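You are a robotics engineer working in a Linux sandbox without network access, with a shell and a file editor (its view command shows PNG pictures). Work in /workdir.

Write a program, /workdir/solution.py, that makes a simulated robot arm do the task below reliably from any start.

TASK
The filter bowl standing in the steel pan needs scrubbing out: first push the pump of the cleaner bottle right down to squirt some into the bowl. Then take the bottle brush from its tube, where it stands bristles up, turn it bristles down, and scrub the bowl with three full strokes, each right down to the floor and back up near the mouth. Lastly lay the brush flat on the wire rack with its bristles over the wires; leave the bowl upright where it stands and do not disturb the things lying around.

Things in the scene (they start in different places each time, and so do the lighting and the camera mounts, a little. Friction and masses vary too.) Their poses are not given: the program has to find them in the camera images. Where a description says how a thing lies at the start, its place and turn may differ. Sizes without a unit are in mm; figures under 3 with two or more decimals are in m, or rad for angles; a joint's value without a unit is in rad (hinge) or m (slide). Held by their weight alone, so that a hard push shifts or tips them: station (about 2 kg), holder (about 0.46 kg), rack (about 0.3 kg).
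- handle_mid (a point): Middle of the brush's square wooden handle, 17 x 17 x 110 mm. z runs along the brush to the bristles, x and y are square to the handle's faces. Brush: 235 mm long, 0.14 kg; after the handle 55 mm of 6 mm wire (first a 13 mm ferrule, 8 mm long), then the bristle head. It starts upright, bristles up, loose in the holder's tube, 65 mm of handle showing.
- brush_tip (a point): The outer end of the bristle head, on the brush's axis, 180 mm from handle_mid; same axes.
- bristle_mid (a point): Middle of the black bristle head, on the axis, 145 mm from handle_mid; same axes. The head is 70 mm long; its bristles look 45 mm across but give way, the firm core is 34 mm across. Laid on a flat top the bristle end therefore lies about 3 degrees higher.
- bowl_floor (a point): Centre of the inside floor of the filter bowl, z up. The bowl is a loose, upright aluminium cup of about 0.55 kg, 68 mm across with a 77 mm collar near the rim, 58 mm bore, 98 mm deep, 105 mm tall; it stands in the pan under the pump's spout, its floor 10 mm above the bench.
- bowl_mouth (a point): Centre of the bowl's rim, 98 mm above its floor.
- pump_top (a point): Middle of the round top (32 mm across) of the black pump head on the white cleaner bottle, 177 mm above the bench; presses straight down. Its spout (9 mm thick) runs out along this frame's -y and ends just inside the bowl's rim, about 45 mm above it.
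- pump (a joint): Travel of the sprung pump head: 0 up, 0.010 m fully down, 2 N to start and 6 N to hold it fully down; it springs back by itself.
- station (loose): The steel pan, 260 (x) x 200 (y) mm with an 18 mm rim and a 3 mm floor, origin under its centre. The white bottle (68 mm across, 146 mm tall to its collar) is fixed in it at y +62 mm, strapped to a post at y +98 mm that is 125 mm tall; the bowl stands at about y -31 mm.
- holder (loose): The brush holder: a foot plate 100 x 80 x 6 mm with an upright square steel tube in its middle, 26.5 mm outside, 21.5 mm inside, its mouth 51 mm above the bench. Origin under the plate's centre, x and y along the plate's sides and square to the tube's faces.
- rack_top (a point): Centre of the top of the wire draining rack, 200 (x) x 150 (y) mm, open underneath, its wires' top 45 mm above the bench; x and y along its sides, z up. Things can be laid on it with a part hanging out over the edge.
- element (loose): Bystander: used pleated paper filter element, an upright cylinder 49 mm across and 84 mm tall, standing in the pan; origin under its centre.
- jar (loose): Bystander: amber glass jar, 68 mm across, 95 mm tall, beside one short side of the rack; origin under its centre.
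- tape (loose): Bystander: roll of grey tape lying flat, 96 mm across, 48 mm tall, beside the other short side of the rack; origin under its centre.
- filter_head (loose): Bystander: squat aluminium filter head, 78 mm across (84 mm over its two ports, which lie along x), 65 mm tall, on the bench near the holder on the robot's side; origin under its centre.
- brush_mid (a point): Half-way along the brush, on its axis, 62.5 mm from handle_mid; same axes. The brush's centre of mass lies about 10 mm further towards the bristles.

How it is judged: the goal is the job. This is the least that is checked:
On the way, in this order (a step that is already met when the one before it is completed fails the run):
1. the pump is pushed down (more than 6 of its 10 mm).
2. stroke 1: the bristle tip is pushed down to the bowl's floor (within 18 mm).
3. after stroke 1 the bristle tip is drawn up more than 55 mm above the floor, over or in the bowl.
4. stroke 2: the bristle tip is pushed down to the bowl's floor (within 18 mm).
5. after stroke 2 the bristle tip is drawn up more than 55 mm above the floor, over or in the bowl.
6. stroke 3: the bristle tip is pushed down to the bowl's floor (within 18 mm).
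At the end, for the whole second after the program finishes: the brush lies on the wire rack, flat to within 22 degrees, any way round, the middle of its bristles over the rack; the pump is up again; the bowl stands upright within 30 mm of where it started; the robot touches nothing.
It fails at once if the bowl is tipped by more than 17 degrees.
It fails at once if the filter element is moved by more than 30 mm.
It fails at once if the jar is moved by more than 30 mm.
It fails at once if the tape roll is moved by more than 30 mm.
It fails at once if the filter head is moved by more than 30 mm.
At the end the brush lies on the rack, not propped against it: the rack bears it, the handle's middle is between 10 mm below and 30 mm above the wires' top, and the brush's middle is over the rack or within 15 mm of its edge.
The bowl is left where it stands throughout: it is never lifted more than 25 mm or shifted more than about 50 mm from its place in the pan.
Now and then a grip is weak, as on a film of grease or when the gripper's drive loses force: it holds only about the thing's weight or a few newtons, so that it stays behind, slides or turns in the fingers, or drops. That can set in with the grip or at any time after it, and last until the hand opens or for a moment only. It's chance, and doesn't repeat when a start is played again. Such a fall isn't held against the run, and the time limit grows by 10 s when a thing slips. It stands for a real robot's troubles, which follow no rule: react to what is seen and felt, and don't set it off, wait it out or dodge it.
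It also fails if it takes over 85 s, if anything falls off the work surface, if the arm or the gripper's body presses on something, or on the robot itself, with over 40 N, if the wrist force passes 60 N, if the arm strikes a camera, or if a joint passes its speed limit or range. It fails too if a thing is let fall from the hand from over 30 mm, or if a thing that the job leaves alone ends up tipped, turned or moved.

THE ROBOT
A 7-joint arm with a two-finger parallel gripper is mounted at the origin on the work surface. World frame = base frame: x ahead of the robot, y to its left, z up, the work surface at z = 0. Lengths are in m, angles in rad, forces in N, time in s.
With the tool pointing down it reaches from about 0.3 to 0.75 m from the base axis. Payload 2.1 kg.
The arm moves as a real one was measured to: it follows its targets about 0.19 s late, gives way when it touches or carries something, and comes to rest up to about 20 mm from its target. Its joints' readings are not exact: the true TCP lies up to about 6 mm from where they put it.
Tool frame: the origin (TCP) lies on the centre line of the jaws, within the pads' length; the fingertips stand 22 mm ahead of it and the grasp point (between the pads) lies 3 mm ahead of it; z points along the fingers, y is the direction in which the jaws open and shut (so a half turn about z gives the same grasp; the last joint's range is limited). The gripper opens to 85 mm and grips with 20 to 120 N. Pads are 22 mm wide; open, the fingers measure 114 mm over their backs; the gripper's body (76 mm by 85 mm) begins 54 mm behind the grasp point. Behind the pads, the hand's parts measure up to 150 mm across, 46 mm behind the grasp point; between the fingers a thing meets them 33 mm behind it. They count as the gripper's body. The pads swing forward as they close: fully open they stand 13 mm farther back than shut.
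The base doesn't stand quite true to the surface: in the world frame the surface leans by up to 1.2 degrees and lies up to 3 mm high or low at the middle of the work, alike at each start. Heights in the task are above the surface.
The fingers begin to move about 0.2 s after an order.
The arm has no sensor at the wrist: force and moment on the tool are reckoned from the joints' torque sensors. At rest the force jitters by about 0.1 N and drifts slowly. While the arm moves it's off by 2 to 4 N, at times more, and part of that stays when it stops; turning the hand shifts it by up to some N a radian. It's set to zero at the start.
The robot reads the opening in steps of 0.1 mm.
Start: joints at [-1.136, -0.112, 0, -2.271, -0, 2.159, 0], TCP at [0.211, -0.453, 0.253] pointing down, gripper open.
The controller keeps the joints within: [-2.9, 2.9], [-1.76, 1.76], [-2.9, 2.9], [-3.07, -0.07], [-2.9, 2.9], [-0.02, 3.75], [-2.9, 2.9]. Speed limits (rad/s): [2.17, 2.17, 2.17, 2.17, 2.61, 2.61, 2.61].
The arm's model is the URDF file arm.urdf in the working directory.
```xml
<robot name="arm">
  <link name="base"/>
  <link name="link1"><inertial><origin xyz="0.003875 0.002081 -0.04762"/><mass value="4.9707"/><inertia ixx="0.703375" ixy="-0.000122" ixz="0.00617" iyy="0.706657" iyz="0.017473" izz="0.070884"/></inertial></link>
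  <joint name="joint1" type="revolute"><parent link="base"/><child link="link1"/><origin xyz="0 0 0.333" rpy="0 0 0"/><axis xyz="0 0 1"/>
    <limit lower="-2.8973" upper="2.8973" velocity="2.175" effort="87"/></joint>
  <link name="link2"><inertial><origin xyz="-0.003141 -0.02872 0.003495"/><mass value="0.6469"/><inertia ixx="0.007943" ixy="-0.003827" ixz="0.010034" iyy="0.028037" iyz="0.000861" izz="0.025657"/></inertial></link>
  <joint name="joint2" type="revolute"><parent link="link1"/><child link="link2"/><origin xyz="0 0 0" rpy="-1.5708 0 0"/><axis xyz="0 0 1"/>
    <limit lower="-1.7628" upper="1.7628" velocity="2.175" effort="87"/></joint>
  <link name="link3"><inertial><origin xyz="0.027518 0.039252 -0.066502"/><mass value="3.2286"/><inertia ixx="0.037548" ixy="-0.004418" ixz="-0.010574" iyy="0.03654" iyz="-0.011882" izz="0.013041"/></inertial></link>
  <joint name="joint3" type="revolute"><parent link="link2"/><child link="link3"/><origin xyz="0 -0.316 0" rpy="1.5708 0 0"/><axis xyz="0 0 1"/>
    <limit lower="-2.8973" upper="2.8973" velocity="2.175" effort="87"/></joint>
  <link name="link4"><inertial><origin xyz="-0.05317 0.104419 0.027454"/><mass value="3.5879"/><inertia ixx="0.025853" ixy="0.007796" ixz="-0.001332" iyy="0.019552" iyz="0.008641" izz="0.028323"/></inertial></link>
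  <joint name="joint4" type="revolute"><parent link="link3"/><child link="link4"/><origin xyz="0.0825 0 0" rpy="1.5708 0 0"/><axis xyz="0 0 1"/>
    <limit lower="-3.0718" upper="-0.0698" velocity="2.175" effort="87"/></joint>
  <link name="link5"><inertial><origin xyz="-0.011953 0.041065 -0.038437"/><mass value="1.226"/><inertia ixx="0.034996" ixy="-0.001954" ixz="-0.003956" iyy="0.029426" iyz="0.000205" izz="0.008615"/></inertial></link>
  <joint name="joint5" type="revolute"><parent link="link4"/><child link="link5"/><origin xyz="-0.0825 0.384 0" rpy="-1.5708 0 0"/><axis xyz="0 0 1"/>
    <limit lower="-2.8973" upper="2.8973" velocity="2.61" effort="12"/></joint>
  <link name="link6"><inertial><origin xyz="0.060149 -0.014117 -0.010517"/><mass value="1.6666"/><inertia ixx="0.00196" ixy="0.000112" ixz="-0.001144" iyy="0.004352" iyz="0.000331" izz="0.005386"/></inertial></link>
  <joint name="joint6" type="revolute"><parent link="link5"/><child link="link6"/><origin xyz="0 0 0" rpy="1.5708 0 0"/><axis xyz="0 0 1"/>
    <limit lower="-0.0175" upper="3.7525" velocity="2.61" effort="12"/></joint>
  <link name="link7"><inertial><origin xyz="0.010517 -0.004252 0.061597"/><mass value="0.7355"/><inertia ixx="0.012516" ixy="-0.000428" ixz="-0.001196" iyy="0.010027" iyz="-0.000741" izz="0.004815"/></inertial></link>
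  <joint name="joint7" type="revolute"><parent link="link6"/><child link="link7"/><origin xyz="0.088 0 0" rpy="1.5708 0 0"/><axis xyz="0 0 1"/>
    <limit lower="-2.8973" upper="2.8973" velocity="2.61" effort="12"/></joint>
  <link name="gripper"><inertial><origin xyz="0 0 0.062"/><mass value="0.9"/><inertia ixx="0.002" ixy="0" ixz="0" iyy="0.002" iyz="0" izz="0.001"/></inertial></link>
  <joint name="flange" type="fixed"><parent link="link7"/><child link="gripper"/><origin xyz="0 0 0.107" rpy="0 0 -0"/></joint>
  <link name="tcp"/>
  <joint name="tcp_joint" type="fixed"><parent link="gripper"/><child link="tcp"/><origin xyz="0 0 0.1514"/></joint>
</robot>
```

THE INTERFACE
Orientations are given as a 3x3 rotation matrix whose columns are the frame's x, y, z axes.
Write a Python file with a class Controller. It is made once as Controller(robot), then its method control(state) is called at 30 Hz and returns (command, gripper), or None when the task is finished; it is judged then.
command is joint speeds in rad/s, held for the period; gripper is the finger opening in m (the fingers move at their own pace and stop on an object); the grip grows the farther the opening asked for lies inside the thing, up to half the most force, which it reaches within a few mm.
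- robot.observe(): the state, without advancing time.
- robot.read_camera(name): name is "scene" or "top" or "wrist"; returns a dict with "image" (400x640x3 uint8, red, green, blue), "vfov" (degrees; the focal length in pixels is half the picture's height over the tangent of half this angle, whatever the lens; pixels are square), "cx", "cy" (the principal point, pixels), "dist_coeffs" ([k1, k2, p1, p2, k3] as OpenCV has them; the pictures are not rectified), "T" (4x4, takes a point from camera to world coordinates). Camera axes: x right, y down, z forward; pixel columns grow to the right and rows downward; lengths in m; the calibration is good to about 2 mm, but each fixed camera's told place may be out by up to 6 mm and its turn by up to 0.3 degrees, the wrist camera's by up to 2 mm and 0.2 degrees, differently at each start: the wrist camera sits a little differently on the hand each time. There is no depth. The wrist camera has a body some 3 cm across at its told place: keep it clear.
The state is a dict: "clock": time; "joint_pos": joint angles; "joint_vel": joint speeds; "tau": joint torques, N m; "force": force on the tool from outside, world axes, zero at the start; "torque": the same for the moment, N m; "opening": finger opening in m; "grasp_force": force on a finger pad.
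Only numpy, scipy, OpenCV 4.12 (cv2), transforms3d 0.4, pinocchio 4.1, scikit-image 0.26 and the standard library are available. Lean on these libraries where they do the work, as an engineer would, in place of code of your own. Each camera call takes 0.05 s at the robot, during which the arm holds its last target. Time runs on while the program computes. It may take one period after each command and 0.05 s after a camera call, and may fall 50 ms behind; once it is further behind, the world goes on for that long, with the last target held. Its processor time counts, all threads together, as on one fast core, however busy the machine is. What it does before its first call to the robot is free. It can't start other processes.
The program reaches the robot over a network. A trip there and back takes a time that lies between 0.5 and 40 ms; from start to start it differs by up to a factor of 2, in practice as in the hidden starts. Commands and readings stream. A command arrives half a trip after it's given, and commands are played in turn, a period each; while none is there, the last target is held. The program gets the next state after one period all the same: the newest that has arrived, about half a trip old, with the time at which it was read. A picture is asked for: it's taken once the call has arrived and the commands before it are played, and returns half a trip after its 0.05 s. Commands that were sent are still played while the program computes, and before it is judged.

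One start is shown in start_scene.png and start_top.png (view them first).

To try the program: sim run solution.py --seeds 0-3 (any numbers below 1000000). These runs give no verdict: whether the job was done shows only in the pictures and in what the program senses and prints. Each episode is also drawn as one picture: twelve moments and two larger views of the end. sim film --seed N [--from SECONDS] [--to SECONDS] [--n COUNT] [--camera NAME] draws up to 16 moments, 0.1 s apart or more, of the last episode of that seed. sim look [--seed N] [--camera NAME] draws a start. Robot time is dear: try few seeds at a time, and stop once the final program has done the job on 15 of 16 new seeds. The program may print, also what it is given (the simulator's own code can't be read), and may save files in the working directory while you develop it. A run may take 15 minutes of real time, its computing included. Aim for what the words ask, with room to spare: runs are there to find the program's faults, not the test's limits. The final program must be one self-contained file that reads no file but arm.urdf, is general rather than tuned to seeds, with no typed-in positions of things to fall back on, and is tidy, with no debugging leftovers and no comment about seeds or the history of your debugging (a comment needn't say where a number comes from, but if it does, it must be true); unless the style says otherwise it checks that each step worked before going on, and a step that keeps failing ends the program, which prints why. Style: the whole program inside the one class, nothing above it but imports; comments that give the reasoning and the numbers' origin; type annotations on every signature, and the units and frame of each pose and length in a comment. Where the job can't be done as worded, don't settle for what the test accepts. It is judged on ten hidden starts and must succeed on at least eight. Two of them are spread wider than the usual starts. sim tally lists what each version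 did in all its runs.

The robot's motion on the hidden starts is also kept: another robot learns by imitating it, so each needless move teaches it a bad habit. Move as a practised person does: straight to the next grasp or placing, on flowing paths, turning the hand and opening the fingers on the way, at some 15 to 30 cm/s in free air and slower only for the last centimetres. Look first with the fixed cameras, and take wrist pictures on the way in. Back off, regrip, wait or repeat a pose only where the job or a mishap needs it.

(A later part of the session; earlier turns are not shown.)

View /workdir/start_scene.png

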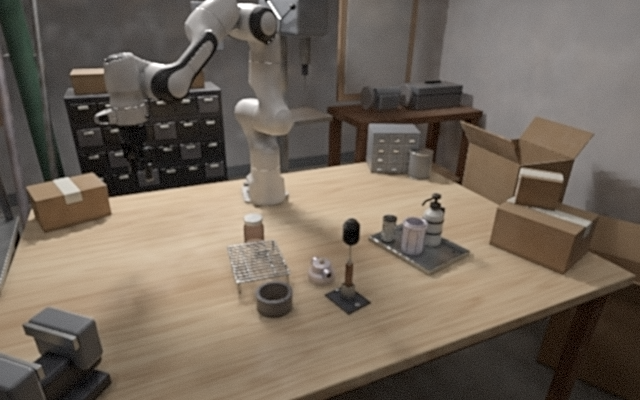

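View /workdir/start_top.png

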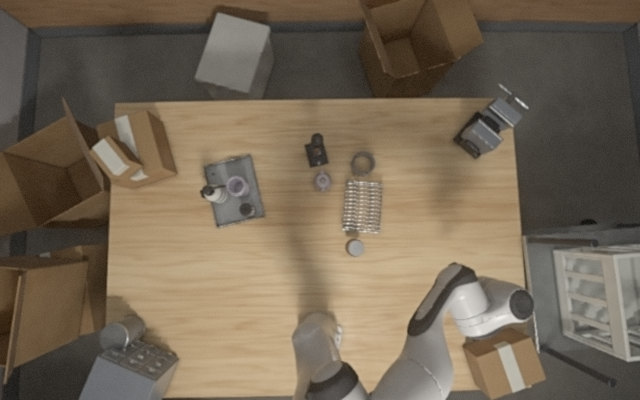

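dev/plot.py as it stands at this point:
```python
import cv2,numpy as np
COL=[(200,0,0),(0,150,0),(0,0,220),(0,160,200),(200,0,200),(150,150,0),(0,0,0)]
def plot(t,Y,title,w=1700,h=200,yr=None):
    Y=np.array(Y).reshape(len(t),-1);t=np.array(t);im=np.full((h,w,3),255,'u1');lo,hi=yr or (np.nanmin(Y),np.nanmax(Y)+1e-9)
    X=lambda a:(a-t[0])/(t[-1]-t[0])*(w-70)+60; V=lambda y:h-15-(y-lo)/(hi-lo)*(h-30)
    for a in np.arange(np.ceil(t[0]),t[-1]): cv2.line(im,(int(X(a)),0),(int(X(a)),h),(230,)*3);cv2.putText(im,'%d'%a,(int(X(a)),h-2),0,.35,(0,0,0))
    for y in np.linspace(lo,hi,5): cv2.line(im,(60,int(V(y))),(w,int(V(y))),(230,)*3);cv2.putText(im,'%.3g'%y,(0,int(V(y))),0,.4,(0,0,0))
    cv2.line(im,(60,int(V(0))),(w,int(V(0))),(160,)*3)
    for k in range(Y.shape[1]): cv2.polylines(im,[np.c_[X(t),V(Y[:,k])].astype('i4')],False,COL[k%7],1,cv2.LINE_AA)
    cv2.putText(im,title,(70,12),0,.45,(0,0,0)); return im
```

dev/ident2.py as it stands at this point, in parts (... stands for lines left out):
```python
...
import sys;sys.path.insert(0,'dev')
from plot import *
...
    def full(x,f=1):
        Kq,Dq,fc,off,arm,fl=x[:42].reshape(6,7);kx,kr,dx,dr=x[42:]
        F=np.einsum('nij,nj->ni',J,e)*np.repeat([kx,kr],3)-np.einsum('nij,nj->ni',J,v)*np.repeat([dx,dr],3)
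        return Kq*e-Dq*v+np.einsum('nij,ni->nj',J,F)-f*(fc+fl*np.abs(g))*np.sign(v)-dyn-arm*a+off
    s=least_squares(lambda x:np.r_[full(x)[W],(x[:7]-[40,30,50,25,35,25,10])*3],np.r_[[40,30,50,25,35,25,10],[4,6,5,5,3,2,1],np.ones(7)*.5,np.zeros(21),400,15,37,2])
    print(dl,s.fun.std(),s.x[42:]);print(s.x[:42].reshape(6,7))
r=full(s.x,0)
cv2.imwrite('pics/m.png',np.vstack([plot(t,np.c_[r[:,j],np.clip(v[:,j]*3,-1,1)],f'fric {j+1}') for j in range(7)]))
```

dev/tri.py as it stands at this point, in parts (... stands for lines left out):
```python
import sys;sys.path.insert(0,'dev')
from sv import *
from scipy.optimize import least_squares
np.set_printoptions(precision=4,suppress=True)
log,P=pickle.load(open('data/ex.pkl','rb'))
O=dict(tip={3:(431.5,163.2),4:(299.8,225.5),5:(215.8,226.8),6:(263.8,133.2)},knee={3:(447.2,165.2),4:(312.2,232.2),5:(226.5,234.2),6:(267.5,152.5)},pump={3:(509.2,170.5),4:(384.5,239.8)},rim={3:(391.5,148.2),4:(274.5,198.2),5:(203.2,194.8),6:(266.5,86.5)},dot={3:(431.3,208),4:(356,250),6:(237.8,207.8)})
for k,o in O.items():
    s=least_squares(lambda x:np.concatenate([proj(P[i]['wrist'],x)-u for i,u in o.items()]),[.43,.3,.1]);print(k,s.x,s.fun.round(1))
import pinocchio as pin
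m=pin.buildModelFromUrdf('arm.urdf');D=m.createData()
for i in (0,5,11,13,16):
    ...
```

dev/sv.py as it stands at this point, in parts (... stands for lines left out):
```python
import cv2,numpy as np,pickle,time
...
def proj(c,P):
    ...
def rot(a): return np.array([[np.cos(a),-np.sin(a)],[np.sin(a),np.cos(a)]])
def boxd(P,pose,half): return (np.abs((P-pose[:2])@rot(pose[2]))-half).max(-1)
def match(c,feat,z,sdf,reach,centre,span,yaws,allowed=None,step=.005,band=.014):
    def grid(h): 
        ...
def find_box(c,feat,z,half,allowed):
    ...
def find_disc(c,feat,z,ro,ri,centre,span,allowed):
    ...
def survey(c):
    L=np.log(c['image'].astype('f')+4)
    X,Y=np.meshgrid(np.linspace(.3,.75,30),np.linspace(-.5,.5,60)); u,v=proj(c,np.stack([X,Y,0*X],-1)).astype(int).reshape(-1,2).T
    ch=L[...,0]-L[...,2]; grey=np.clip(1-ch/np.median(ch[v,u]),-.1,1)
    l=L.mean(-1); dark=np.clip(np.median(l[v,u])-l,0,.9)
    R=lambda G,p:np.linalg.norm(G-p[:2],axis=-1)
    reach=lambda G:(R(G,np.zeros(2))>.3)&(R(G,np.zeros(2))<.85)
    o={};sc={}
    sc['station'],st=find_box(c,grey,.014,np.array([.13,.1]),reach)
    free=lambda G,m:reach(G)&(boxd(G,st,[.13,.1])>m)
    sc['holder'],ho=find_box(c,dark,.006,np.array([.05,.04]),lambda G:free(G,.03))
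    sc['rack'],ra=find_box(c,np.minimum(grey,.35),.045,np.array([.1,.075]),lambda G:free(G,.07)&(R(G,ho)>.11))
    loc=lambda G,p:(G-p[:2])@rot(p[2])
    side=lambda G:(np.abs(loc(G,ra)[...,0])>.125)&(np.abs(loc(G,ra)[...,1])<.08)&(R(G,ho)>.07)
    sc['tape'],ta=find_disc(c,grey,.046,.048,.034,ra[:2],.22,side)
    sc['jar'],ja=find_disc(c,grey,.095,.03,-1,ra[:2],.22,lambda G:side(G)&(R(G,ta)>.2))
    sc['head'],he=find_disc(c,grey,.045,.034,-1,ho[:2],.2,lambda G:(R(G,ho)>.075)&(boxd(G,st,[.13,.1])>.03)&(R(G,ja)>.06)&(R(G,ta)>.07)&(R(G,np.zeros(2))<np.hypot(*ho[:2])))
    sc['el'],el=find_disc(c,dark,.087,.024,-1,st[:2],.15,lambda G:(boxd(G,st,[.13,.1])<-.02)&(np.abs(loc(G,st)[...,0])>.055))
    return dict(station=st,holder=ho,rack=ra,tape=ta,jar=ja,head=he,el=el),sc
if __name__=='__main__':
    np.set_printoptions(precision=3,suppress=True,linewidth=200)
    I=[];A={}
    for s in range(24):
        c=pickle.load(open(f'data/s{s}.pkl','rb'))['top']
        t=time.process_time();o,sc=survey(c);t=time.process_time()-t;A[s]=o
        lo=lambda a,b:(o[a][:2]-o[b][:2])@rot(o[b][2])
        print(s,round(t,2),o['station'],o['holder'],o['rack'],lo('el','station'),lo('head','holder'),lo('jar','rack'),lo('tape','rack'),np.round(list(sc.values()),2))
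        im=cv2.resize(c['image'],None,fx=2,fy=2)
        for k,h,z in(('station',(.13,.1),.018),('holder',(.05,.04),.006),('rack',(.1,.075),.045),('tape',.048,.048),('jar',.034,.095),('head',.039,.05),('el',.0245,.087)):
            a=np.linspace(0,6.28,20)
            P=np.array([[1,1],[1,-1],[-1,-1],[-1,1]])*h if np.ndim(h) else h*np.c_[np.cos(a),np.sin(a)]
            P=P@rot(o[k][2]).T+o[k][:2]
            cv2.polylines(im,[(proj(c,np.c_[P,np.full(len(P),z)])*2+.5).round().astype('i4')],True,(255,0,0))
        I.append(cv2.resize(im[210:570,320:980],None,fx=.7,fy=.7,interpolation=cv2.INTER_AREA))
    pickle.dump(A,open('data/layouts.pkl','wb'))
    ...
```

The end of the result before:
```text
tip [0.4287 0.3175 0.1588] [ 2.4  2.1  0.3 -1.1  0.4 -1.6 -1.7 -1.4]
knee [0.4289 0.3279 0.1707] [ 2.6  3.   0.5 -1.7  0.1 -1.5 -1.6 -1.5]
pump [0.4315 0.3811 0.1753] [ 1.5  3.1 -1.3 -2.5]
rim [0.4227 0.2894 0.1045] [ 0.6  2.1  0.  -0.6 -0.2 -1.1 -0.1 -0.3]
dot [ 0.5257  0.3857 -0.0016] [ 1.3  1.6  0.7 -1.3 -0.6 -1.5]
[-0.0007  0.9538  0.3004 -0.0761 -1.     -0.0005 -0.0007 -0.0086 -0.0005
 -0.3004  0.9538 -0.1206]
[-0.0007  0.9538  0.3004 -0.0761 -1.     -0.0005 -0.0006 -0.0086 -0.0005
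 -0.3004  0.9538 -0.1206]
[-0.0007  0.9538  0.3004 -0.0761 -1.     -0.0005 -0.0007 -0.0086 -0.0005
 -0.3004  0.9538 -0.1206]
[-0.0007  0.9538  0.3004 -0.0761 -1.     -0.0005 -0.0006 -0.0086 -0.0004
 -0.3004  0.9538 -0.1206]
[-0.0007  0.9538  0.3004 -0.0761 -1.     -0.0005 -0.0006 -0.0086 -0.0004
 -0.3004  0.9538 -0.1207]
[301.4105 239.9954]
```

```bash
cd /workdir; cat > dev/feas.py <<'E'
import sys;sys.path.insert(0,'dev')
from sv import *
import pinocchio as pin
from scipy.spatial import cKDTree
from scipy.spatial.transform import Rotation as Ro
np.set_printoptions(precision=2,suppress=True,linewidth=200)
m=pin.buildModelFromUrdf('arm.urdf');D=m.createData();F=m.getFrameId('tcp')
LO=np.array([-2.7,-1.6,-2.7,-2.92,-2.72,.75,-2.72]);HI=np.array([2.7,1.6,2.7,-.7,2.72,3.58,2.72])
def frames(Q):
    o=np.empty((len(Q),4,4,4))
    for i,q in enumerate(Q):
        pin.framesForwardKinematics(m,D,q);o[i]=D.oMi[4].homogeneous,D.oMi[5].homogeneous,D.oMi[6].homogeneous,D.oMf[F].homogeneous
    return o
def ik(T,Q,n=7):
    Q=Q.copy();J=np.empty((len(Q),6,7));M=np.empty((len(Q),4,4))
    for it in range(n):
        for i,q in enumerate(Q): J[i]=pin.computeFrameJacobian(m,D,q,F,pin.LOCAL_WORLD_ALIGNED);M[i]=D.oMf[F].homogeneous
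        e=np.c_[T[:,:3,3]-M[:,:3,3],Ro.from_matrix(T[:,:3,:3]@M[:,:3,:3].transpose(0,2,1)).as_rotvec()]
        W=np.clip(np.minimum(Q-LO,HI-Q)/.3,.02,1);JW=(J*W[:,None]).transpose(0,2,1)
        Q=np.clip(Q+np.clip((JW@np.linalg.solve(J@JW+1e-4*np.eye(6),e[...,None]))[...,0],-.4,.4),LO,HI)
    return Q,np.abs(e).max(1)<.002
def sph(w):
    S=[(0,0,0,.03,.075),(0,0,0,-.06,.07),(0,-.08,.08,0,.065),(1,0,0,-.23,.062),(1,0,.02,-.17,.06),(1,0,.07,-.11,.04),(1,0,.085,-.06,.042),(1,0,.08,0,.056),(1,0,.04,0,.056),
       (2,0,0,-.005,.054),(2,.045,0,0,.052),(2,.088,.042,0,.05),(2,.088,.005,0,.05),(2,.088,-.03,0,.048),(3,0,0,-.19,.047),(3,0,0,-.16,.047),
       (3,.035,.035,-.172,.03),(3,.042,.064,-.172,.02),(3,.064,.042,-.172,.02),(3,0,0,-.12,.043),(3,0,0,-.085,.044),(3,-.076,-.009,-.121,.022)]
    for s in(1,-1): S+=[(3,0,s*(w/2+4),.011,.012),(3,0,s*(w/2+6),-.008,.013),(3,0,s*(w/2+14),-.03,.02),(3,0,s*(w/2+.0)*0+s*(44+w/5),-.043,.017),(3,0,s*48,-.07,.018)]
    S=np.array(S);S[21:,2]/=1000;return S
def world(Q,S):
    f=frames(Q)[:,S[:,0].astype(int)];return np.einsum('nsij,sj->nsi',f[...,:3,:3],S[:,1:4])+f[...,:3,3]
def obst(o):
    st=o['station'];L=lambda x,y:np.r_[st[:2]+rot(st[2])@[x,y],st[2]]
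    return np.array([[*st,.13,.1,0,0,.018],[*L(0,.062),0,0,.038,0,.14],[*L(0,.062),0,0,.017,0,.177],[*L(0,.029),0,.033,.0045,.153,.175],[*L(0,-.031),0,0,.039,0,.108],
     [*o['el'],0,0,.025,0,.087],[*o['holder'],.0133,.0133,0,0,.051],[*o['head'],0,0,.042,0,.055],[*o['head'],0,0,.01,0,.065],[*o['rack'],.1,.075,0,0,.045],[*o['jar'],0,0,.034,0,.095],[*o['tape'],0,0,.048,0,.048],[0,0,0,2,2,0,-1,0],[0,0,0,0,0,.09,0,.42]])
def clear(Q,w,O):
    S=sph(w);P=world(Q,S)[:,:,None];dx,dy=P[...,0]-O[:,0],P[...,1]-O[:,1];c,s=np.cos(O[:,2]),np.sin(O[:,2])
    h=np.hypot(np.maximum(abs(c*dx+s*dy)-O[:,3],0),np.maximum(abs(c*dy-s*dx)-O[:,4],0))-O[:,5]
    v=np.maximum(P[...,2]-O[:,7],O[:,6]-P[...,2]);d=np.hypot(np.maximum(h,0),np.maximum(v,0))-S[:,4:]
    d[:,[21,22,26,27],3]+=.015
    return d.min((1,2))
rng=np.random.default_rng(0);LIB=rng.uniform([0,-.6,-1.1,LO[3],LO[4],LO[5],0],[0,1.55,1.1,HI[3],HI[4],HI[5],0],(150000,7));LT=frames(LIB)[:,3]
k=(LT[:,2,3]>0)&(LT[:,2,3]<.4)&(LT[:,2,2]<.4);LIB,LT=LIB[k],LT[k]
def key(T):
    az=np.arctan2(T[:,1,3],T[:,0,3]);R=Ro.from_euler('z',-az[:,None]).as_matrix()@T[:,:3,:3];return np.c_[np.hypot(T[:,0,3],T[:,1,3]),T[:,2,3],.25*R[:,:,2]],az,R
LK,LA,LR=key(LT);tree=cKDTree(LK)
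def solve(T,k=8):
    K,az,R=key(T);j=tree.query(K,k)[1].ravel();i=np.repeat(np.arange(len(T)),k);Q=LIB[j].copy();Q[:,0]=az[i]-LA[j]
    x=np.einsum('nij,ni->nj',LR[j],R[i][:,:,0]);Q[:,6]=np.arctan2(x[:,1],x[:,0]);Q,ok=ik(T[i],Q);return Q[ok],i[ok]
def H(p,az,al,up):
    z=np.array([np.cos(az)*np.cos(al),np.sin(az)*np.cos(al),-np.sin(al)]);y=-up*np.array([np.sin(az),-np.cos(az),0]);T=np.eye(4);T[:3]=np.c_[np.cross(y,z),y,z,p-.009*z];return T
if __name__=='__main__':
    log,P=pickle.load(open('data/ex.pkl','rb'));I=[]
    for i in (11,12,13):
        r=[]
        for n,(x,y) in(('scene',(170,80)),('top',(310,90))):
            c=P[i][n];im=cv2.resize(c['image'][y:y+120,x:x+180],None,fx=5,fy=5,interpolation=2);S=sph(17);W=world(P[i]['state']['joint_pos'][None],S)[0];mk=np.zeros(im.shape[:2],'u1')
            for w,s in zip(W,S): cv2.circle(mk,tuple(((proj(c,w)-(x,y))*5+2).round().astype(int)),int(s[4]*5*200/np.tan(np.radians(c['vfov'])/2)/((w-c['T'][:3,3])@c['T'][:3,2])),1,-1)
            cv2.drawContours(im,cv2.findContours(mk,cv2.RETR_LIST,1)[0],-1,(255,0,0));r.append(im)
        I.append(np.hstack(r))
    cv2.imwrite('pics/m.png',np.vstack(I)[...,::-1])
    for s,o in pickle.load(open('data/layouts.pkl','rb')).items():
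      O=obst(o);out=f'{s:2d} {"L" if o["station"][1]>0 else "R"}'
      for up in (1,-1):
        best=(-1,'')
        for al in (0,5,10,15,20):
            A=[f+d for f in(0,90,-90) for d in(-10,0,10)]
            Q,i=solve(np.array([H(np.r_[o['holder'][:2],.1],o['holder'][2]+np.radians(a),np.radians(al),up) for a in A]))
            if not len(Q): continue
            c=clear(Q,45,O);k=c.argmax()
            B=np.arange(-60,150,10);b=np.r_[O[4,:2],.151]
            Q2,i2=solve(np.array([H(b,o['station'][2]+np.radians(a),-np.radians(max(al-5,0)),-up) for a in B]));c2=clear(Q2,17,O);k2=c2.argmax()
            if min(c[k],c2[k2])>best[0]: best=(min(c[k],c2[k2]),f' | up {up} al {al:2d} pick {A[i[k]]:4d} {c[k]*1e3:3.0f} scrub {B[i2[k2]]:4d} {c2[k2]*1e3:3.0f}'+(f' {Q[k]} {Q2[k2]}' if up>0 else ''))
        out+=best[1]
      print(out)
E
time python dev/feas.py
```

View /workdir/pics/m.png

```text
 0 L | up 1 al 15 pick   90  24 scrub   80  16 [-0.78  1.4   0.92 -1.04  0.13  1.38  1.04] [ 1.13  0.87 -0.89 -2.6   2.44  0.88 -2.72] | up -1 al 10 pick   90  26 scrub   80  20
 1 R | up 1 al  5 pick  100  32 scrub   90  23 [ 0.47  1.32 -1.01 -1.55  2.04  0.8   0.64] [-1.13  1.45  0.89 -0.9   0.11  0.8  -2.19] | up -1 al 10 pick   90  26 scrub   80  20
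 2 L | up 1 al 10 pick   90  22 scrub  100  20 [-0.72  1.52  0.96 -0.87  0.3   1.62  1.16] [ 1.01  1.   -1.   -2.34  2.29  0.87 -2.59] | up -1 al 10 pick   90  22 scrub   70  20
 3 R | up 1 al  5 pick -100  22 scrub   60  20 [ 0.47  1.41 -0.04 -0.71 -1.12  1.14 -0.92] [-0.5   1.37 -0.85 -1.04  1.96  0.75 -2.3 ] | up -1 al 10 pick  100  26 scrub   60  20
 4 L | up 1 al  5 pick   80  32 scrub   90  23 [-1.27  1.13  0.97 -2.06  0.61  2.14  0.76] [-1.17  1.37  1.26 -2.48  1.    2.76 -2.72] | up -1 al 10 pick   80  26 scrub  110  20
 5 R | up 1 al  5 pick  -90  23 scrub  100  23 [ 0.26  1.29  0.27 -0.95 -1.47  1.18 -0.83] [-1.18  1.17  0.36 -1.13  0.7   1.05 -2.35] | up -1 al 10 pick  100  26 scrub  100  20
 6 L | up 1 al  5 pick   90  32 scrub  100  23 [-1.19  0.8   0.82 -2.32  1.34  2.18  0.3 ] [ 0.81  1.39 -1.13 -1.59  2.42  0.75 -2.24] | up -1 al 10 pick   90  26 scrub  110  20
 7 R | up 1 al  5 pick -100  32 scrub   80  23 [ 0.49  1.02 -0.25 -1.44 -0.74  1.27 -0.62] [-0.94  1.17 -0.11 -1.07  1.31  1.11 -2.32] | up -1 al 10 pick  -90  26 scrub   80  20
 8 L | up 1 al  5 pick   90  32 scrub  100  23 [-0.61  0.68  0.31 -2.13  1.19  1.72  0.4 ] [ 0.73  1.04 -0.81 -1.72  1.8   0.91 -2.57] | up -1 al 10 pick   80  26 scrub  110  20
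 9 R | up 1 al  5 pick  -90  32 scrub   40  16 [ 0.07  1.31  0.5  -0.94 -1.2   0.76 -0.52] [-0.58  1.22 -0.61 -1.16  1.88  1.06 -2.29] | up -1 al 10 pick   80  26 scrub   40  15
10 L | up 1 al 10 pick  -10  18 scrub   80  20 [ 1.13  0.56 -0.85 -2.66 -2.72  2.01  0.34] [-1.46  1.57  1.26 -2.38  0.91  2.81 -2.72] | up -1 al 15 pick   80  36 scrub  140  16
11 L | up 1 al  5 pick -100  32 scrub   80  23 [ 0.04  0.92  0.2  -1.61 -1.22  1.26 -0.51] [ 1.4   1.08 -1.14 -2.79  2.71  0.85 -2.44] | up -1 al 10 pick  -90  26 scrub   80  20
12 R | up 1 al 10 pick  100  30 scrub  110  20 [ 0.11  1.   -0.73 -1.72  1.85  1.25  0.62] [-1.41  1.45  0.96 -1.14  0.14  0.94 -2.11] | up -1 al 10 pick  100  26 scrub  110  20
13 R | up 1 al 15 pick  -10  23 scrub  100  16 [ 0.56  0.66 -0.37 -2.01 -1.9   2.26 -0.4 ] [-0.98  1.4   0.46 -0.87  0.7   0.86 -2.22] | up -1 al 15 pick  100  21 scrub  100  16
14 R | up 1 al  5 pick -100  32 scrub   60  20 [-0.11  1.5   0.94 -0.91 -2.1   0.85 -0.88] [-1.6   1.43  0.97 -1.13  0.36  1.46 -2.03] | up -1 al 10 pick -100  26 scrub   60  20
15 L | up 1 al  5 pick  100  32 scrub   80  23 [-0.87  1.27  0.73 -1.28  0.49  1.49  0.91] [ 1.29  0.82 -0.96 -2.41  2.54  1.3  -2.53] | up -1 al 10 pick  100  26 scrub   70  20
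16 R | up 1 al 10 pick  100  31 scrub  110  20 [ 0.09  1.   -0.73 -1.73  1.85  1.25  0.62] [-1.4   1.29  0.8  -1.31  0.24  0.99 -2.25] | up -1 al 10 pick   90  26 scrub  110  20
17 L | up 1 al  5 pick   80  28 scrub  100  23 [ 0.58  0.95 -0.94 -2.33  2.4   1.21  0.58] [ 0.41  0.78 -0.49 -1.92  1.67  1.24 -2.63] | up -1 al 10 pick   80  26 scrub  120  20
18 L | up 1 al  5 pick   80  32 scrub  100  23 [ 0.41  0.85 -0.71 -2.1   2.12  1.35  0.52] [-1.39  1.23  1.22 -2.69  0.94  2.64 -2.72] | up -1 al 10 pick  -80  26 scrub   70  20
19 R | up 1 al 10 pick  -10  16 scrub   70  20 [-0.04  0.39  0.41 -2.64 -2.7   1.81 -0.2 ] [-0.66  0.74 -0.36 -2.    1.61  1.23 -2.72] | up -1 al 15 pick  100  13 scrub   50  16
20 R | up 1 al  5 pick -100  32 scrub   50  18 [ 0.55  1.16 -0.24 -1.16 -0.68  1.11 -0.68] [-0.6   1.24 -0.59 -1.11  1.92  1.11 -2.25] | up -1 al 10 pick   80  26 scrub   50  18
21 L | up 1 al  5 pick -100  32 scrub  100  23 [ 0.84  0.91 -0.69 -1.97 -1.06  2.01 -0.56] [ 1.2   1.03 -1.06 -2.3   2.42  1.   -2.46] | up -1 al 10 pick  -80  26 scrub  110  20
22 R | up 1 al  5 pick -100  32 scrub   90  23 [-0.24  1.45  0.95 -1.05 -2.05  0.81 -0.8 ] [-1.25  1.21  0.38 -1.06  0.66  1.   -2.33] | up -1 al 10 pick  100  26 scrub   90  20
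23 L | up 1 al  5 pick   80  29 scrub   90  23 [ 0.64  0.95 -0.95 -2.35  2.38  1.19  0.57] [ 0.45  0.6  -0.35 -2.18  2.06  1.58 -2.71] | up -1 al 10 pick   90  26 scrub   60  20

real	0m5.678s
user	0m6.103s
sys	0m0.164s
```

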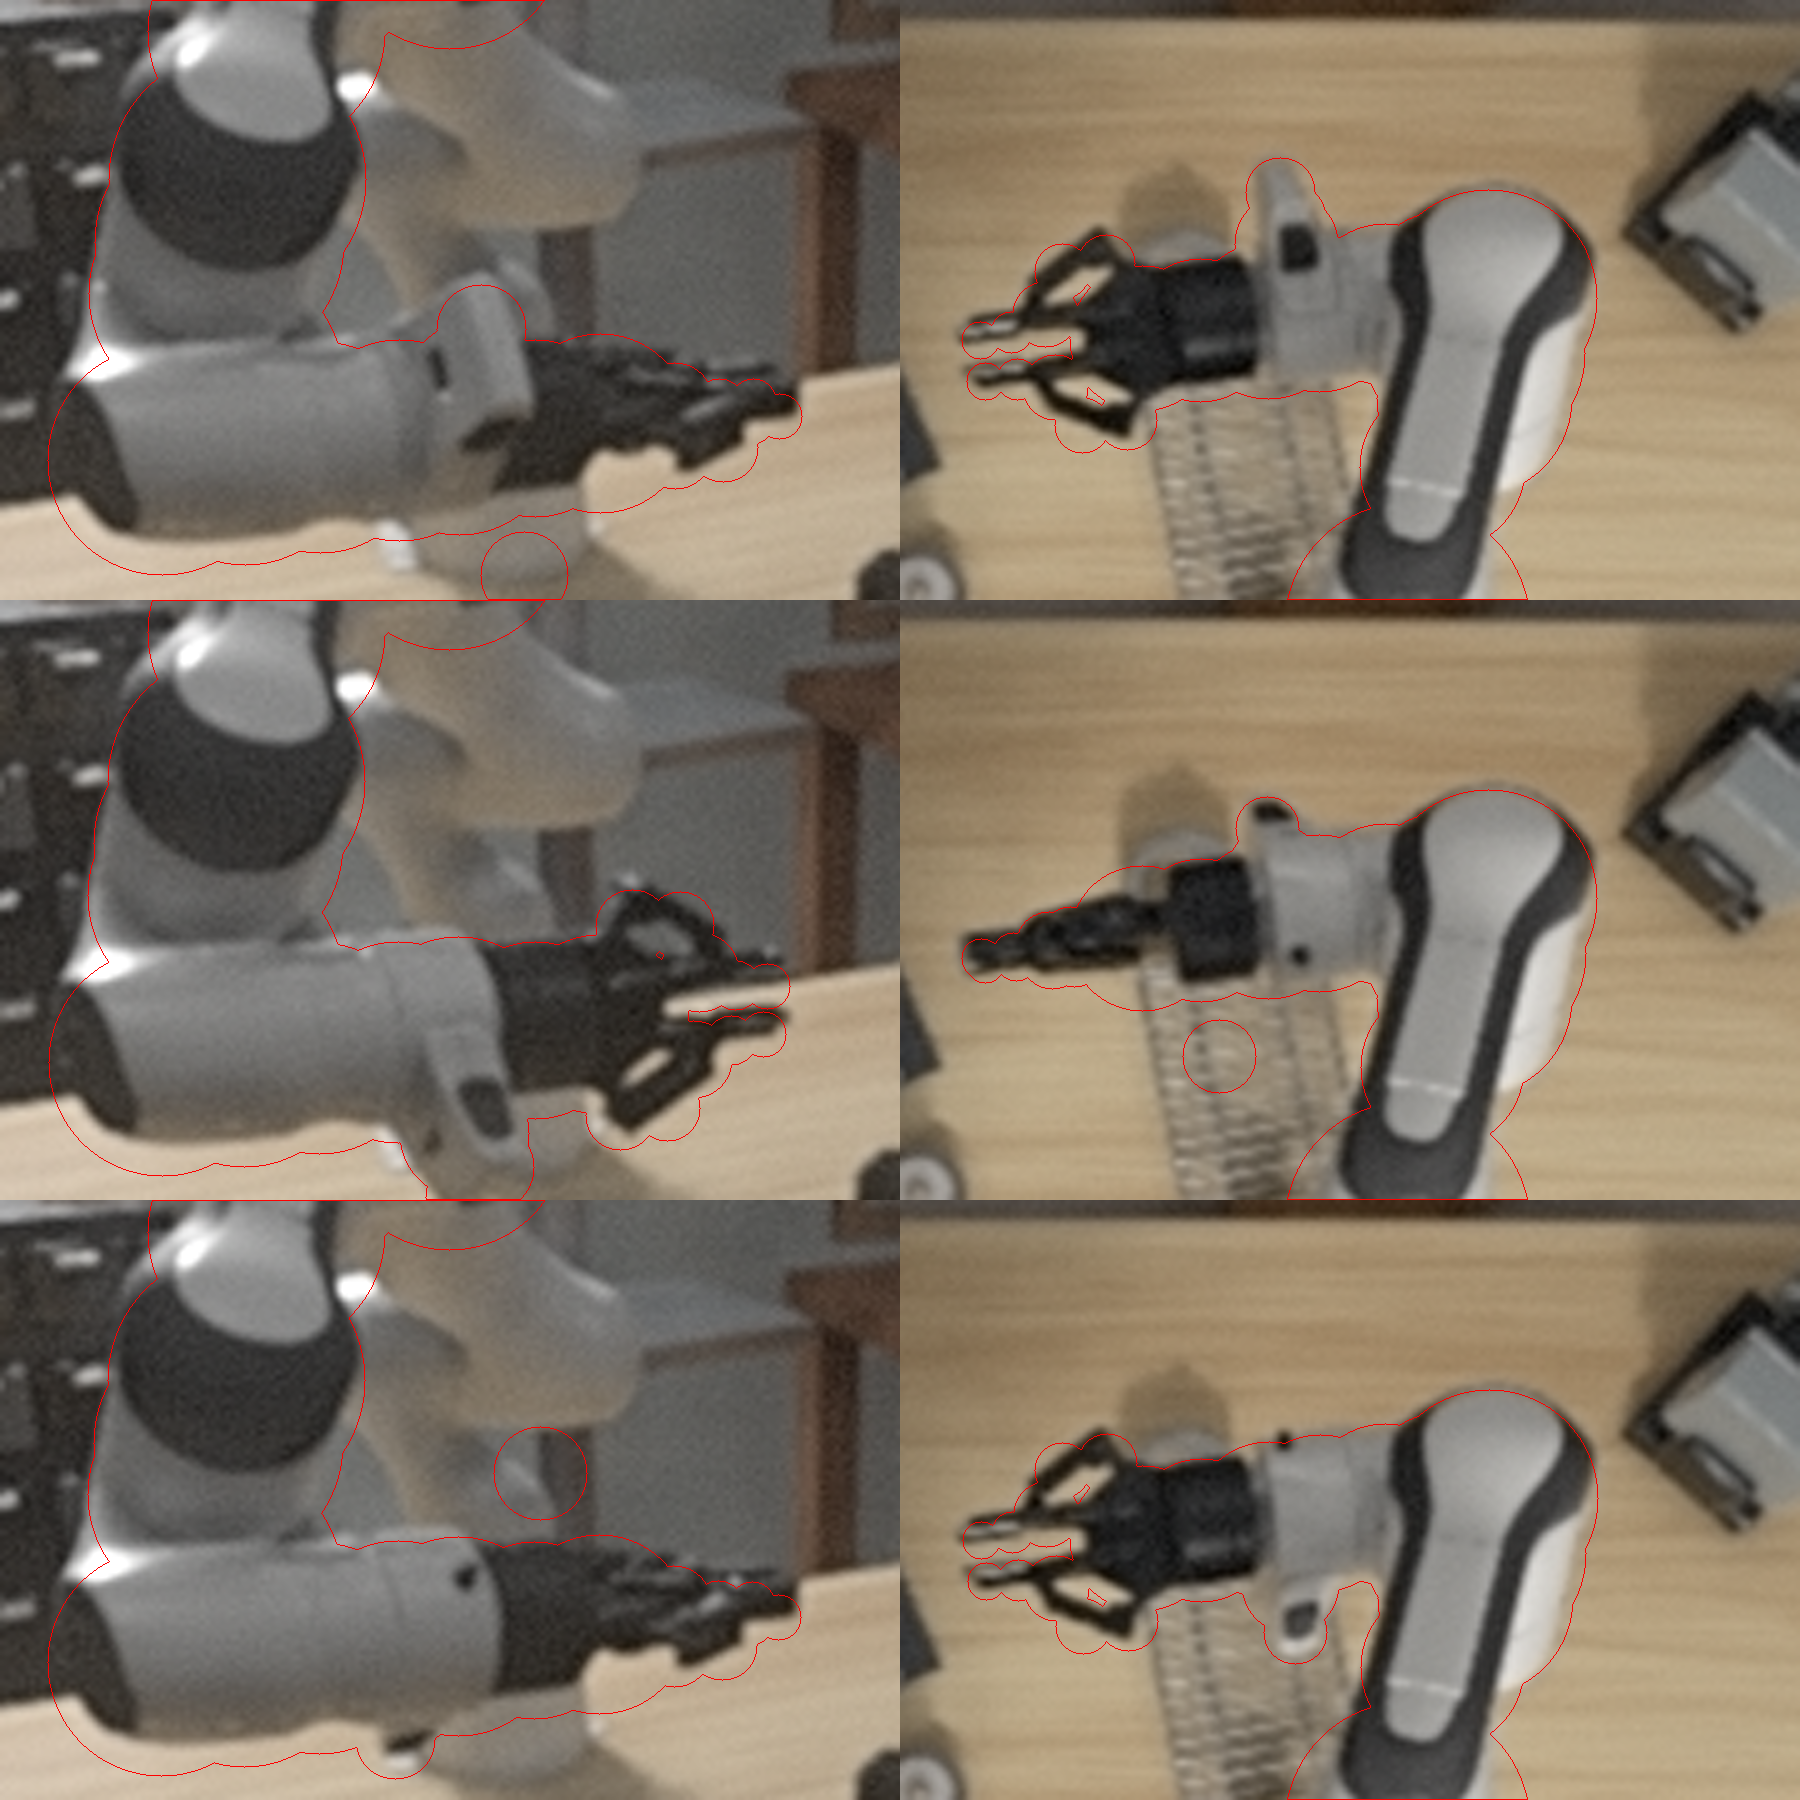

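```bash
cd /workdir; cat > solution.py <<'E'
import itertools
from typing import Callable, Generator, Iterator, Optional, Sequence

import cv2
import numpy as np
import pinocchio as pin
from numpy.typing import ArrayLike
from scipy.interpolate import BSpline, CubicSpline
from scipy.ndimage import gaussian_filter1d
from scipy.spatial import cKDTree
from scipy.spatial.transform import Rotation


class Controller:
    """Pump cleaner into the filter bowl, scrub the bowl, lay the brush on the rack.

    The handle is taken from the side with a nearly level hand, so that half a turn of
    the wrist brings the bristles down and one grip serves for the whole job. The wrist
    camera is kept on the bristles' side, where it sees how the brush sits in the fingers.

    Units are m, rad, s and N unless a comment says otherwise. A pose is a 4x4 matrix.
    Poses and points are in the bench frame unless a comment names another:
      bench: the base frame, levelled so that the bench's top is z = 0;
      tool:  origin at the TCP, z along the fingers, y across the jaws, camera on -x;
      brush: origin at handle_mid, z to the bristles, y across the jaws that hold it.
    The steps of the job are generators that yield once per control period.
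    """

    class GiveUp(Exception):
        """A step keeps failing or cannot be done: the program ends."""

    class Mislaid(Exception):
        """The brush is neither in the hand nor where it was thought to be."""

    PERIOD = 1 / 30  # s
    UP = np.array([0.0, 0.0, 1.0])

    # The bench's top in the base frame: z = a + b x + c y (m).
    BENCH_PLANE = (0.0, 0.0, 0.0)

    # Sizes from the task (m). Heights are above the bench.
    PUMP_Y, PUMP_Z, PUMP_TRAVEL = 0.062, 0.177, 0.010  # y in the station's frame
    BOWL_Y, FLOOR_Z, RIM_Z = -0.031, 0.010, 0.108      # y in the station's frame
    TUBE_Z, STANDING_Z, RACK_Z = 0.051, 0.061, 0.045   # mouth, handle_mid in it, wires
    BUTT, BALANCE, HEAD, TIP = -0.055, 0.0725, 0.145, 0.180  # z in the brush frame
    FINGERTIP = 0.022                                        # z in the tool frame

    # The handle is held 10 mm ahead of the TCP (m, tool z): it lies wholly on the pads,
    # yet the fingertips stand out too little to meet the spout or the rack.
    GRIP_DEPTH = 0.010
    JAWS_OPEN, HANDLE_WIDTH = 0.050, 0.017  # m; leaves 16 mm on each side of the handle
    STROKE = 0.085                          # m above the floor: 13 mm under the mouth

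    # Joint ranges for planning (rad): about 0.15 inside the true ones; the elbow never
    # straightens and joint 6 never folds the camera against the forearm.
    Q_MIN = np.array([-2.7, -1.6, -2.7, -2.92, -2.74, 0.72, -2.74])
    Q_MAX = np.array([2.7, 1.6, 2.7, -0.65, 2.74, 3.58, 2.74])
    JOINT_SPEED = np.array([1.0, 1.0, 1.0, 1.1, 1.4, 1.4, 1.6])  # rad/s, <= 62 % of limit
    FREE_SPEED = 0.28                                            # m/s at the TCP

    # The arm acts as springs and dampers at the joints and at the flange (three linear,
    # three angular), with dry friction. SI values, fitted to a logged free motion.
    JOINT_SPRING = np.array([40.0, 30, 50, 25, 35, 25, 10])
    JOINT_DAMPER = np.array([6.3, 6.8, 7.7, 6.5, 4.6, 2.9, 1.15])
    FLANGE_SPRING = np.repeat([290.0, 10.8], 3)
    FLANGE_DAMPER = np.repeat([34.5, 2.0], 3)
    FRICTION = np.array([0.85, 1.1, 0.65, 0.85, 0.65, 0.72, 0.41])
    ROTOR_INERTIA = np.array([0.29, 0.42, 0.39, 0.5, 0.2, 0.16, 0.12])
    DELAY = 0.077  # s from a reading until the answer to it acts

    # What marks the inside of an outline, as weights on the channels of _picture.
    DARK, GREY, RED = (-1.0, 0.0, 0.0), (0.0, -2.0, 0.0), (0.0, 0.0, 4.0)

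    # ------------------------------------------------------------------ interface

    def __init__(self, robot: object) -> None:
        cv2.setNumThreads(1)
        self.robot = robot
        self.rng = np.random.default_rng(0)
        height, slope_x, slope_y = self.BENCH_PLANE
        self.base = np.linalg.inv(self._pose((0, 0, height), 0, -slope_x, slope_y))
        self.model = pin.buildModelFromUrdf("arm.urdf")
        self.model.jointPlacements[1] = pin.SE3(self.base) * self.model.jointPlacements[1]
        self.data = self.model.createData()
        self.tcp_id = self.model.getFrameId("tcp")
        self.flange_id = self.model.getFrameId("gripper")
        self._build_postures()
        self._build_shapes()

        self.things: dict[str, np.ndarray] = {}  # poses, origin on the bench under each
        self.first_views: list[dict] = []        # the fixed cameras' first pictures
        self.brush = np.eye(4)                   # its pose while it is not held
        self.held: Optional[np.ndarray] = None   # its pose in the tool frame while held
        self.in_tube = True
        self.strokes = 0

        self.state = robot.observe()
        self.home = self.state["joint_pos"].copy()
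        self.target = self.home.copy()  # the arm's own target: the sum of our commands
        self.bias = np.zeros(7)         # N m, integral part of the servo
        self.grip = self.state["opening"]
        self._start(np.array([self.home, self.home]))
        self.job = self._job()

    def control(self, state: dict) -> Optional[tuple[np.ndarray, float]]:
        """Advance the job by one period; return joint speeds and the finger opening."""
        self._take_state(state)
        try:
            next(self.job)
        except StopIteration:
            return None
        except self.GiveUp as reason:
            print(f"Stopped: {reason}.")
            return None
        return self._servo(), self.grip

    # ------------------------------------------------------------------ the job

    def _job(self) -> Iterator[None]:
        """The whole task. Without a mishap the loop runs once."""
        self._survey()
        above_pump = self._pump_posture()
        grasp = self._choose_grasp(above_pump)
        yield from self._press_pump(above_pump)
        for _ in range(5):
            try:
                yield from self._pick(*grasp)
                if self.strokes < 3:
                    yield from self._scrub()
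                yield from self._lay()
            except self.Mislaid as reason:
                print(f"Looking for the brush: {reason}.")
                yield from self._search()
            if self.strokes == 3 and self._on_rack():
                print("Done: pumped, scrubbed three strokes, brush on the rack.")
                return
            grasp = self._choose_grasp(self._reference())
        raise self.GiveUp("the brush was taken five times without finishing the job")

    def _pump_pose(self, yaw: float) -> np.ndarray:
        """TCP pose with the shut fingertips just on the pump's top, pointing down."""
        point = self._apply(self.things["station"],
                            (0, self.PUMP_Y, self.PUMP_Z + self.FINGERTIP))
        return self._pose(point, yaw, 0, np.pi)

    def _pump_posture(self) -> np.ndarray:
        """Joints at the pump; the wrist turns only so far that the hand hides no bowl."""
        station = self.things["station"]
        bearing = np.arctan2(station[1, 3], station[0, 3])
        yaw = np.clip(bearing, self._yaw(station), self._yaw(station) + 1.0)
        return self._reach(self._pump_pose(yaw), np.r_[bearing, self.home[1:]])

    def _press_pump(self, posture: np.ndarray) -> Iterator[None]:
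        """Measure pan and bowl on the way in, then push the pump against its stop."""
        self.grip = 0.0
        yaw = self._yaw(self._tcp(posture))
        # The arm gives way, so the path aims 20 mm past the stop and the force ends it.
        depth = self.PUMP_TRAVEL + 0.020
        for attempt in range(3):
            end = self._shift(self._reach(self._pump_pose(yaw), posture), -depth * self.UP)
            way_in = self._line(end, (depth + 0.045) * self.UP)[::-1]
            self._move(self._route(0.04 if attempt else 0.0, way_in), creep=depth)
            yield from self._follow(until=depth + 0.085)
            if not self._measure_station():
                yield from self._go(self._shift(end, (depth + 0.10) * self.UP))
                if not self._measure_station():
                    raise self.GiveUp("the wrist camera cannot make out pan and bowl")
            top = self._pump_pose(yaw)
            self._bend(self._pose(-depth * self.UP) @ top)
            # 11 N is the 6 N that holds the pump down plus the force reading's error.
            pushed = yield from self._feel(within=depth + 0.012, force=11.0)
            travel = top[2, 3] - self._tcp()[2, 3]
            if pushed is not None and abs(travel - self.PUMP_TRAVEL) < 0.007:
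                return
            print(f"The pump's stop was not felt ({travel * 1000:.0f} mm down).")
        raise self.GiveUp("the pump could not be pushed down")

    def _pick(self, posture: np.ndarray, held: np.ndarray) -> Iterator[None]:
        """Close on the handle so that the brush sits at `held` (tool frame)."""
        self.grip = self.JAWS_OPEN if not self.in_tube else self.grip
        planned = self._tcp(posture)
        way_in = self._line(posture, self._standoff(planned))[::-1]
        self._move(self._route(0.03, way_in), creep=0.0)
        yield from self._wait(0.3)  # off the pump before the fingers part
        self.grip = self.JAWS_OPEN
        guess = self.brush
        for distance in (0.10, 0.05):
            yield from self._follow(until=distance)
            seen = self._measure_brush()
            self._bend(self._carried_along(guess, self.brush) @ planned)
        if not seen:
            raise self.Mislaid("it is not in front of the hand")
        yield from self._follow(until=0.004)  # the fingers start 0.2 s late
        yield from self._close()
        self.held = held

    def _close(self) -> Iterator[None]:
        """Shut the fingers and wait until they have stopped on something."""
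        self.grip = 0.0
        yield from self._wait(0.3)
        for _ in range(30):
            before = self.state["opening"]
            yield from self._wait(0.06)
            if abs(self.state["opening"] - before) < 0.0005:
                break
        if self.state["opening"] < 0.004:
            raise self.Mislaid("the fingers closed on nothing")

    def _draw_out(self) -> Generator[None, None, bool]:
        """Follow the path out of the tube; if the brush stays behind, grip it anew."""
        grasp = self._reference()
        start = self._tcp(grasp)[2, 3]
        while self._tcp()[2, 3] < start + 0.045:
            # Pads that slide off the handle close on the 13 mm ferrule or on the wire.
            if self.state["opening"] < self.HANDLE_WIDTH - 0.003:
                print("The brush stayed behind in the tube: gripping it again.")
                yield from self._brake()
                self._move(np.linspace(self._reference(), grasp, 8), creep=0.0)
                yield from self._feel(within=1.0, force=5.0)
                self.grip = 0.035
                yield from self._wait(0.4)
                yield from self._go(grasp)
                yield from self._close()
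                return False
            yield from self._step()
        self.in_tube = False
        return True

    def _carry(self, choose: Callable[[], Optional[tuple[np.ndarray, np.ndarray]]],
               descent: float, overshoot: float) -> Generator[None, None, Optional[np.ndarray]]:
        """Carry the brush to where its straight `descent` (m) begins, watching the grip.

        `choose` gives the brush's goal pose and the joints for it. The path is left
        running towards `overshoot` (m) below that goal, which is returned; None means
        that there is no room for the hand as it holds the brush.
        """
        for _ in range(6):
            choice = choose()
            if choice is None:
                return None
            goal, posture = choice
            end = self._shift(posture, -overshoot * self.UP)
            way_in = self._line(end, (descent + overshoot) * self.UP)[::-1]
            self._move(self._route(self._lift_needed(), way_in), creep=overshoot)
            if self.in_tube and not (yield from self._draw_out()):
                continue
            last = descent + overshoot + 0.03
            for distance in np.linspace(self._remaining(), last, 4)[1:]:
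                yield from self._follow(until=distance)
                if self._slipped():
                    yield from self._brake()
                    break
                self._bend(self._pose(-overshoot * self.UP) @ goal @ np.linalg.inv(self.held))
            else:
                return goal
        raise self.GiveUp("the brush keeps slipping in the fingers")

    def _lift_needed(self) -> float:
        """Straight rise (m) that takes the held brush out of the tube or the bowl."""
        if self.in_tube:
            return self.TUBE_Z - (self.STANDING_Z + self.BUTT) + 0.012
        tip = self._tip()
        if np.linalg.norm(tip[:2] - self.things["bowl"][:2, 3]) < 0.04:
            return max(self.RIM_Z + 0.015 - tip[2], 0.0)
        return 0.03 if tip[2] < self.RIM_Z else 0.0

    def _scrub(self) -> Iterator[None]:
        """Turn the brush over and make the strokes that are still due.

        If the grip leaves the hand no room at the bowl, nothing is done here: the brush
        goes to the rack and is taken from there with a better grip.
        """
        overshoot = 0.014  # m past the floor: height error plus the arm's give
        goal = yield from self._carry(self._choose_scrub, self.RIM_Z - self.FLOOR_Z + 0.02,
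                                      overshoot)
        if goal is None:
            return
        regrip = False
        for _ in range(8):
            push = yield from self._feel(within=self.RIM_Z + overshoot, force=5.0)
            slipped = self._slipped()
            height = self._tip()[2] - self.FLOOR_Z
            on_floor = height < 0.010
            if on_floor and (regrip or slipped):
                # The floor bears the brush, so the fingers can part for a moment.
                self.grip = self.HANDLE_WIDTH + 0.010
                yield from self._wait(0.2)
                yield from self._close()
                self._slipped()
            elif not on_floor and not slipped and push is not None:
                print(f"The brush caught {height * 1000:.0f} mm above the floor.")
                # Rim and spout push the round head towards the free side.
                goal[:2, 3] += 0.005 * push[:2] / max(np.linalg.norm(push[:2]), 1.0)
            if on_floor and self.strokes == 2:
                self.strokes = 3  # its way up is the start of the way to the rack
                return
            rise = max(self.STROKE, height + 0.015)
            top = self._pose(rise * self.UP) @ goal @ np.linalg.inv(self.held)
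            self._move(self._straight(self._reference(), top), speed=0.18)
            yield from self._follow(until=0.001)
            regrip = self._slipped()
            if on_floor and self._tip()[2] - self.FLOOR_Z > self.STROKE - 0.015:
                self.strokes += 1
            bottom = self._pose(-overshoot * self.UP) @ goal @ np.linalg.inv(self.held)
            self._move(self._straight(self._reference(), bottom), speed=0.18, creep=overshoot)
        raise self.GiveUp("the strokes keep falling short")

    def _lay(self) -> Iterator[None]:
        """Lower the brush until the rack bears it, let go, rise and see where it lies."""
        overshoot = 0.012  # m past the wires: height error plus the arm's give
        for _ in range(3):
            goal = yield from self._carry(self._choose_lay, 0.035, overshoot)
            if goal is None:
                raise self.GiveUp("there is no room to lay the brush on the rack")
            yield from self._feel(within=overshoot + 0.02, force=4.0)
            self._slipped()
            self.brush = self._tcp() @ self.held
            ends = self._apply(self.brush, np.outer((self.BUTT, self.HEAD), self.UP))
            if ends[:, 2].max() < self.RACK_Z + 0.032:  # at most 15 mm above its rest
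                break
        else:
            raise self.GiveUp("the brush does not come down flat on the rack")
        self.held = None
        self.grip = self.JAWS_OPEN
        yield from self._wait(0.3)
        self._move(self._line(self._reference(), -0.08 * self._tcp()[:3, 2]))
        yield from self._follow()
        if not self._measure_brush():
            raise self.Mislaid("it is not where it was laid")

    def _on_rack(self) -> bool:
        """Whether the loose brush lies flat, its balance point and head over the wires."""
        local = np.linalg.inv(self.things["rack"]) @ self.brush
        points = self._apply(local, np.outer((self.BALANCE, self.HEAD), self.UP))
        return bool((np.abs(points[:, :2]) < (0.095, 0.07)).all()
                    and abs(local[2, 2]) < 0.25 and abs(local[2, 3] - self.RACK_Z - 0.01) < 0.018)

    def _search(self) -> Iterator[None]:
        """Find a brush that got away; move the arm only if it may be hiding it."""
        self.held = None
        self.grip = self.JAWS_OPEN
        yield from self._brake()
        for attempt in range(2):
            before = None
            for _ in range(4):  # two looks must agree, or it is still tumbling
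                yield from self._wait(0.2)
                found = self._find_brush()
                if found is not None and before is not None \
                        and np.abs(found - before)[:3, 3].max() < 0.012:
                    self.brush = found
                    self.in_tube = found[2, 2] > 0.9
                    return
                before = found
            if attempt == 0:
                self._move(self._route(0.03, self.home[None]))
                yield from self._follow()
        raise self.GiveUp("the brush is nowhere to be seen")

    # ------------------------------------------------------------------ choosing poses

    def _hold(self, along: float, lean: float) -> np.ndarray:
        """Brush pose in the tool frame, gripped `along` (m) from handle_mid.

        With a positive `lean` (rad) the fingers point partly towards the bristles.
        """
        return (self._pose(self.GRIP_DEPTH * self.UP, 0, lean - np.pi / 2)
                @ self._pose(-along * self.UP))

    def _standoff(self, tool: np.ndarray) -> np.ndarray:
        """Offset (m) from grasp poses to where their straight approach begins."""
        return -0.04 * tool[..., :3, 2] + 0.015 * self.UP

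    def _choose_grasp(self, start: np.ndarray) -> tuple[np.ndarray, np.ndarray]:
        """Joints and hold for the grasp with least travel and most room, bowl included."""
        if self.in_tube:
            # The 17 mm handle can turn 18 degrees in the 21.5 mm tube; 10 are used. At
            # 39 mm from handle_mid the pads end 5 mm under the handle's top.
            skews = np.radians([0, -10, 10] * 4)
            turns = np.repeat(np.arange(4) * np.pi / 2, 3) + skews
            tiers = [[(0.039, lean) for lean in (-3, -8, -13, -18)],
                     [(0.034, lean) for lean in (-30, -42)]]
        elif abs(self.brush[2, 2]) < 0.8:  # lying, so a face of the handle is on top
            turns = skews = np.radians([0, -20, 20])
            tiers = [list(itertools.product((0.035, 0.005, -0.025), (0, 20)))]
        else:  # propped up on its head, where it turns freely into the jaws
            turns, skews = np.radians(np.arange(0, 360, 30)), np.zeros(12)
            tiers = [list(itertools.product((0.01, -0.02), (0, 25)))]
        best, choice = np.inf, None
        for tier in tiers:
            for along, lean in tier:
                held = self._hold(along, np.radians(lean))
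                tools = self.brush @ self._pose((0, 0, 0), turns) @ np.linalg.inv(held)
                shifts = (self._standoff(tools), 0.06 * self.UP)
                joints, index, cost = self._options(tools, shifts, self.JAWS_OPEN)
                if not len(joints):
                    continue
                cost += self._travel(start, joints) + 3 * np.abs(skews[index]) - 10 * along
                if self.strokes < 3:
                    _, onward, extra = self._scrub_options(held)
                    # 15 s stands for the detour of regripping on the rack.
                    cost += (self._travel(joints[:, None], onward) + extra).min(1, initial=15)
                if cost.min() < best:
                    best, choice = cost.min(), (joints[cost.argmin()], held)
            if best < 15:
                break
        if choice is None:
            raise self.GiveUp("the hand has no room to grip the brush")
        return choice

    def _scrub_options(self, held: np.ndarray) -> tuple[np.ndarray, np.ndarray, np.ndarray]:
        """Brush poses with the tip on the bowl's floor, their joints and their costs."""
        # The spout overhangs the bore by 6 mm, so the free middle lies 3 mm away from it.
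        head = (self.things["bowl"][:3, 3] - 0.003 * self.things["station"][:3, 1]
                + (self.FLOOR_Z + self.TIP - self.HEAD) * self.UP)
        heading, tilt = np.radians(list(itertools.product(range(-45, 150, 15), (0, 4)))).T
        goals = (self._pose(head, self._yaw(self.things["station"]) + heading, tilt, np.pi)
                 @ self._pose(-self.HEAD * self.UP))
        joints, index, cost = self._options(
            goals @ np.linalg.inv(held), (0.015 * self.UP, 0.13 * self.UP), self.HANDLE_WIDTH)
        return goals[index], joints, cost + 8 * tilt[index]

    def _choose_scrub(self) -> Optional[tuple[np.ndarray, np.ndarray]]:
        """Brush pose and joints for the bottom of a stroke, with the present grip."""
        return self._nearest(*self._scrub_options(self.held))

    def _choose_lay(self) -> Optional[tuple[np.ndarray, np.ndarray]]:
        """Brush pose and joints for laying it across the wires, balanced on the middle."""
        rack = self.things["rack"]
        headings = np.radians(np.add.outer((0, 180), (0, -20, 20, -35, 35)).ravel())
        slope = np.radians(3)  # it rests on the handle's end and on the thicker head
        height = self.RACK_Z + self.HANDLE_WIDTH / 2 + (self.BALANCE - self.BUTT) * slope
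        goals = (self._pose(rack[:3, 3] + height * self.UP, self._yaw(rack) + headings,
                            np.pi / 2 - slope) @ self._pose(-self.BALANCE * self.UP))
        joints, index, cost = self._options(goals @ np.linalg.inv(self.held), (0.06 * self.UP,),
                                            self.JAWS_OPEN, self.held, ("rack",))
        return self._nearest(goals[index], joints, cost)

    def _nearest(self, goals: np.ndarray, joints: np.ndarray,
                 cost: np.ndarray) -> Optional[tuple[np.ndarray, np.ndarray]]:
        """The cheapest goal and its joints, counting the way there; None if there is none."""
        if not len(joints):
            return None
        best = np.argmin(cost + self._travel(self._reference(), joints))
        return goals[best], joints[best]

    def _travel(self, start: np.ndarray, end: np.ndarray) -> np.ndarray:
        """Cost (s) of a move: the slowest joint's time, and a little for all the others."""
        times = np.abs(end - start) / self.JOINT_SPEED
        return 0.6 * times.max(-1) + 0.25 * times.sum(-1)

    def _options(self, tools: np.ndarray, shifts: Sequence[np.ndarray], opening: float,
                 held: Optional[np.ndarray] = None,
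                 ignore: Sequence[str] = ()) -> tuple[np.ndarray, np.ndarray, np.ndarray]:
        """Postures that reach TCP poses, and those poses shifted (m), with room to spare.

        Returns joints, the index of each one's pose, and a cost (s) for being cramped.
        """
        ignore = (*ignore, "brush")
        joints, index = self._similar_postures(tools)
        joints, good = self._solve(tools[index], joints)
        room = np.full(len(joints), np.inf)
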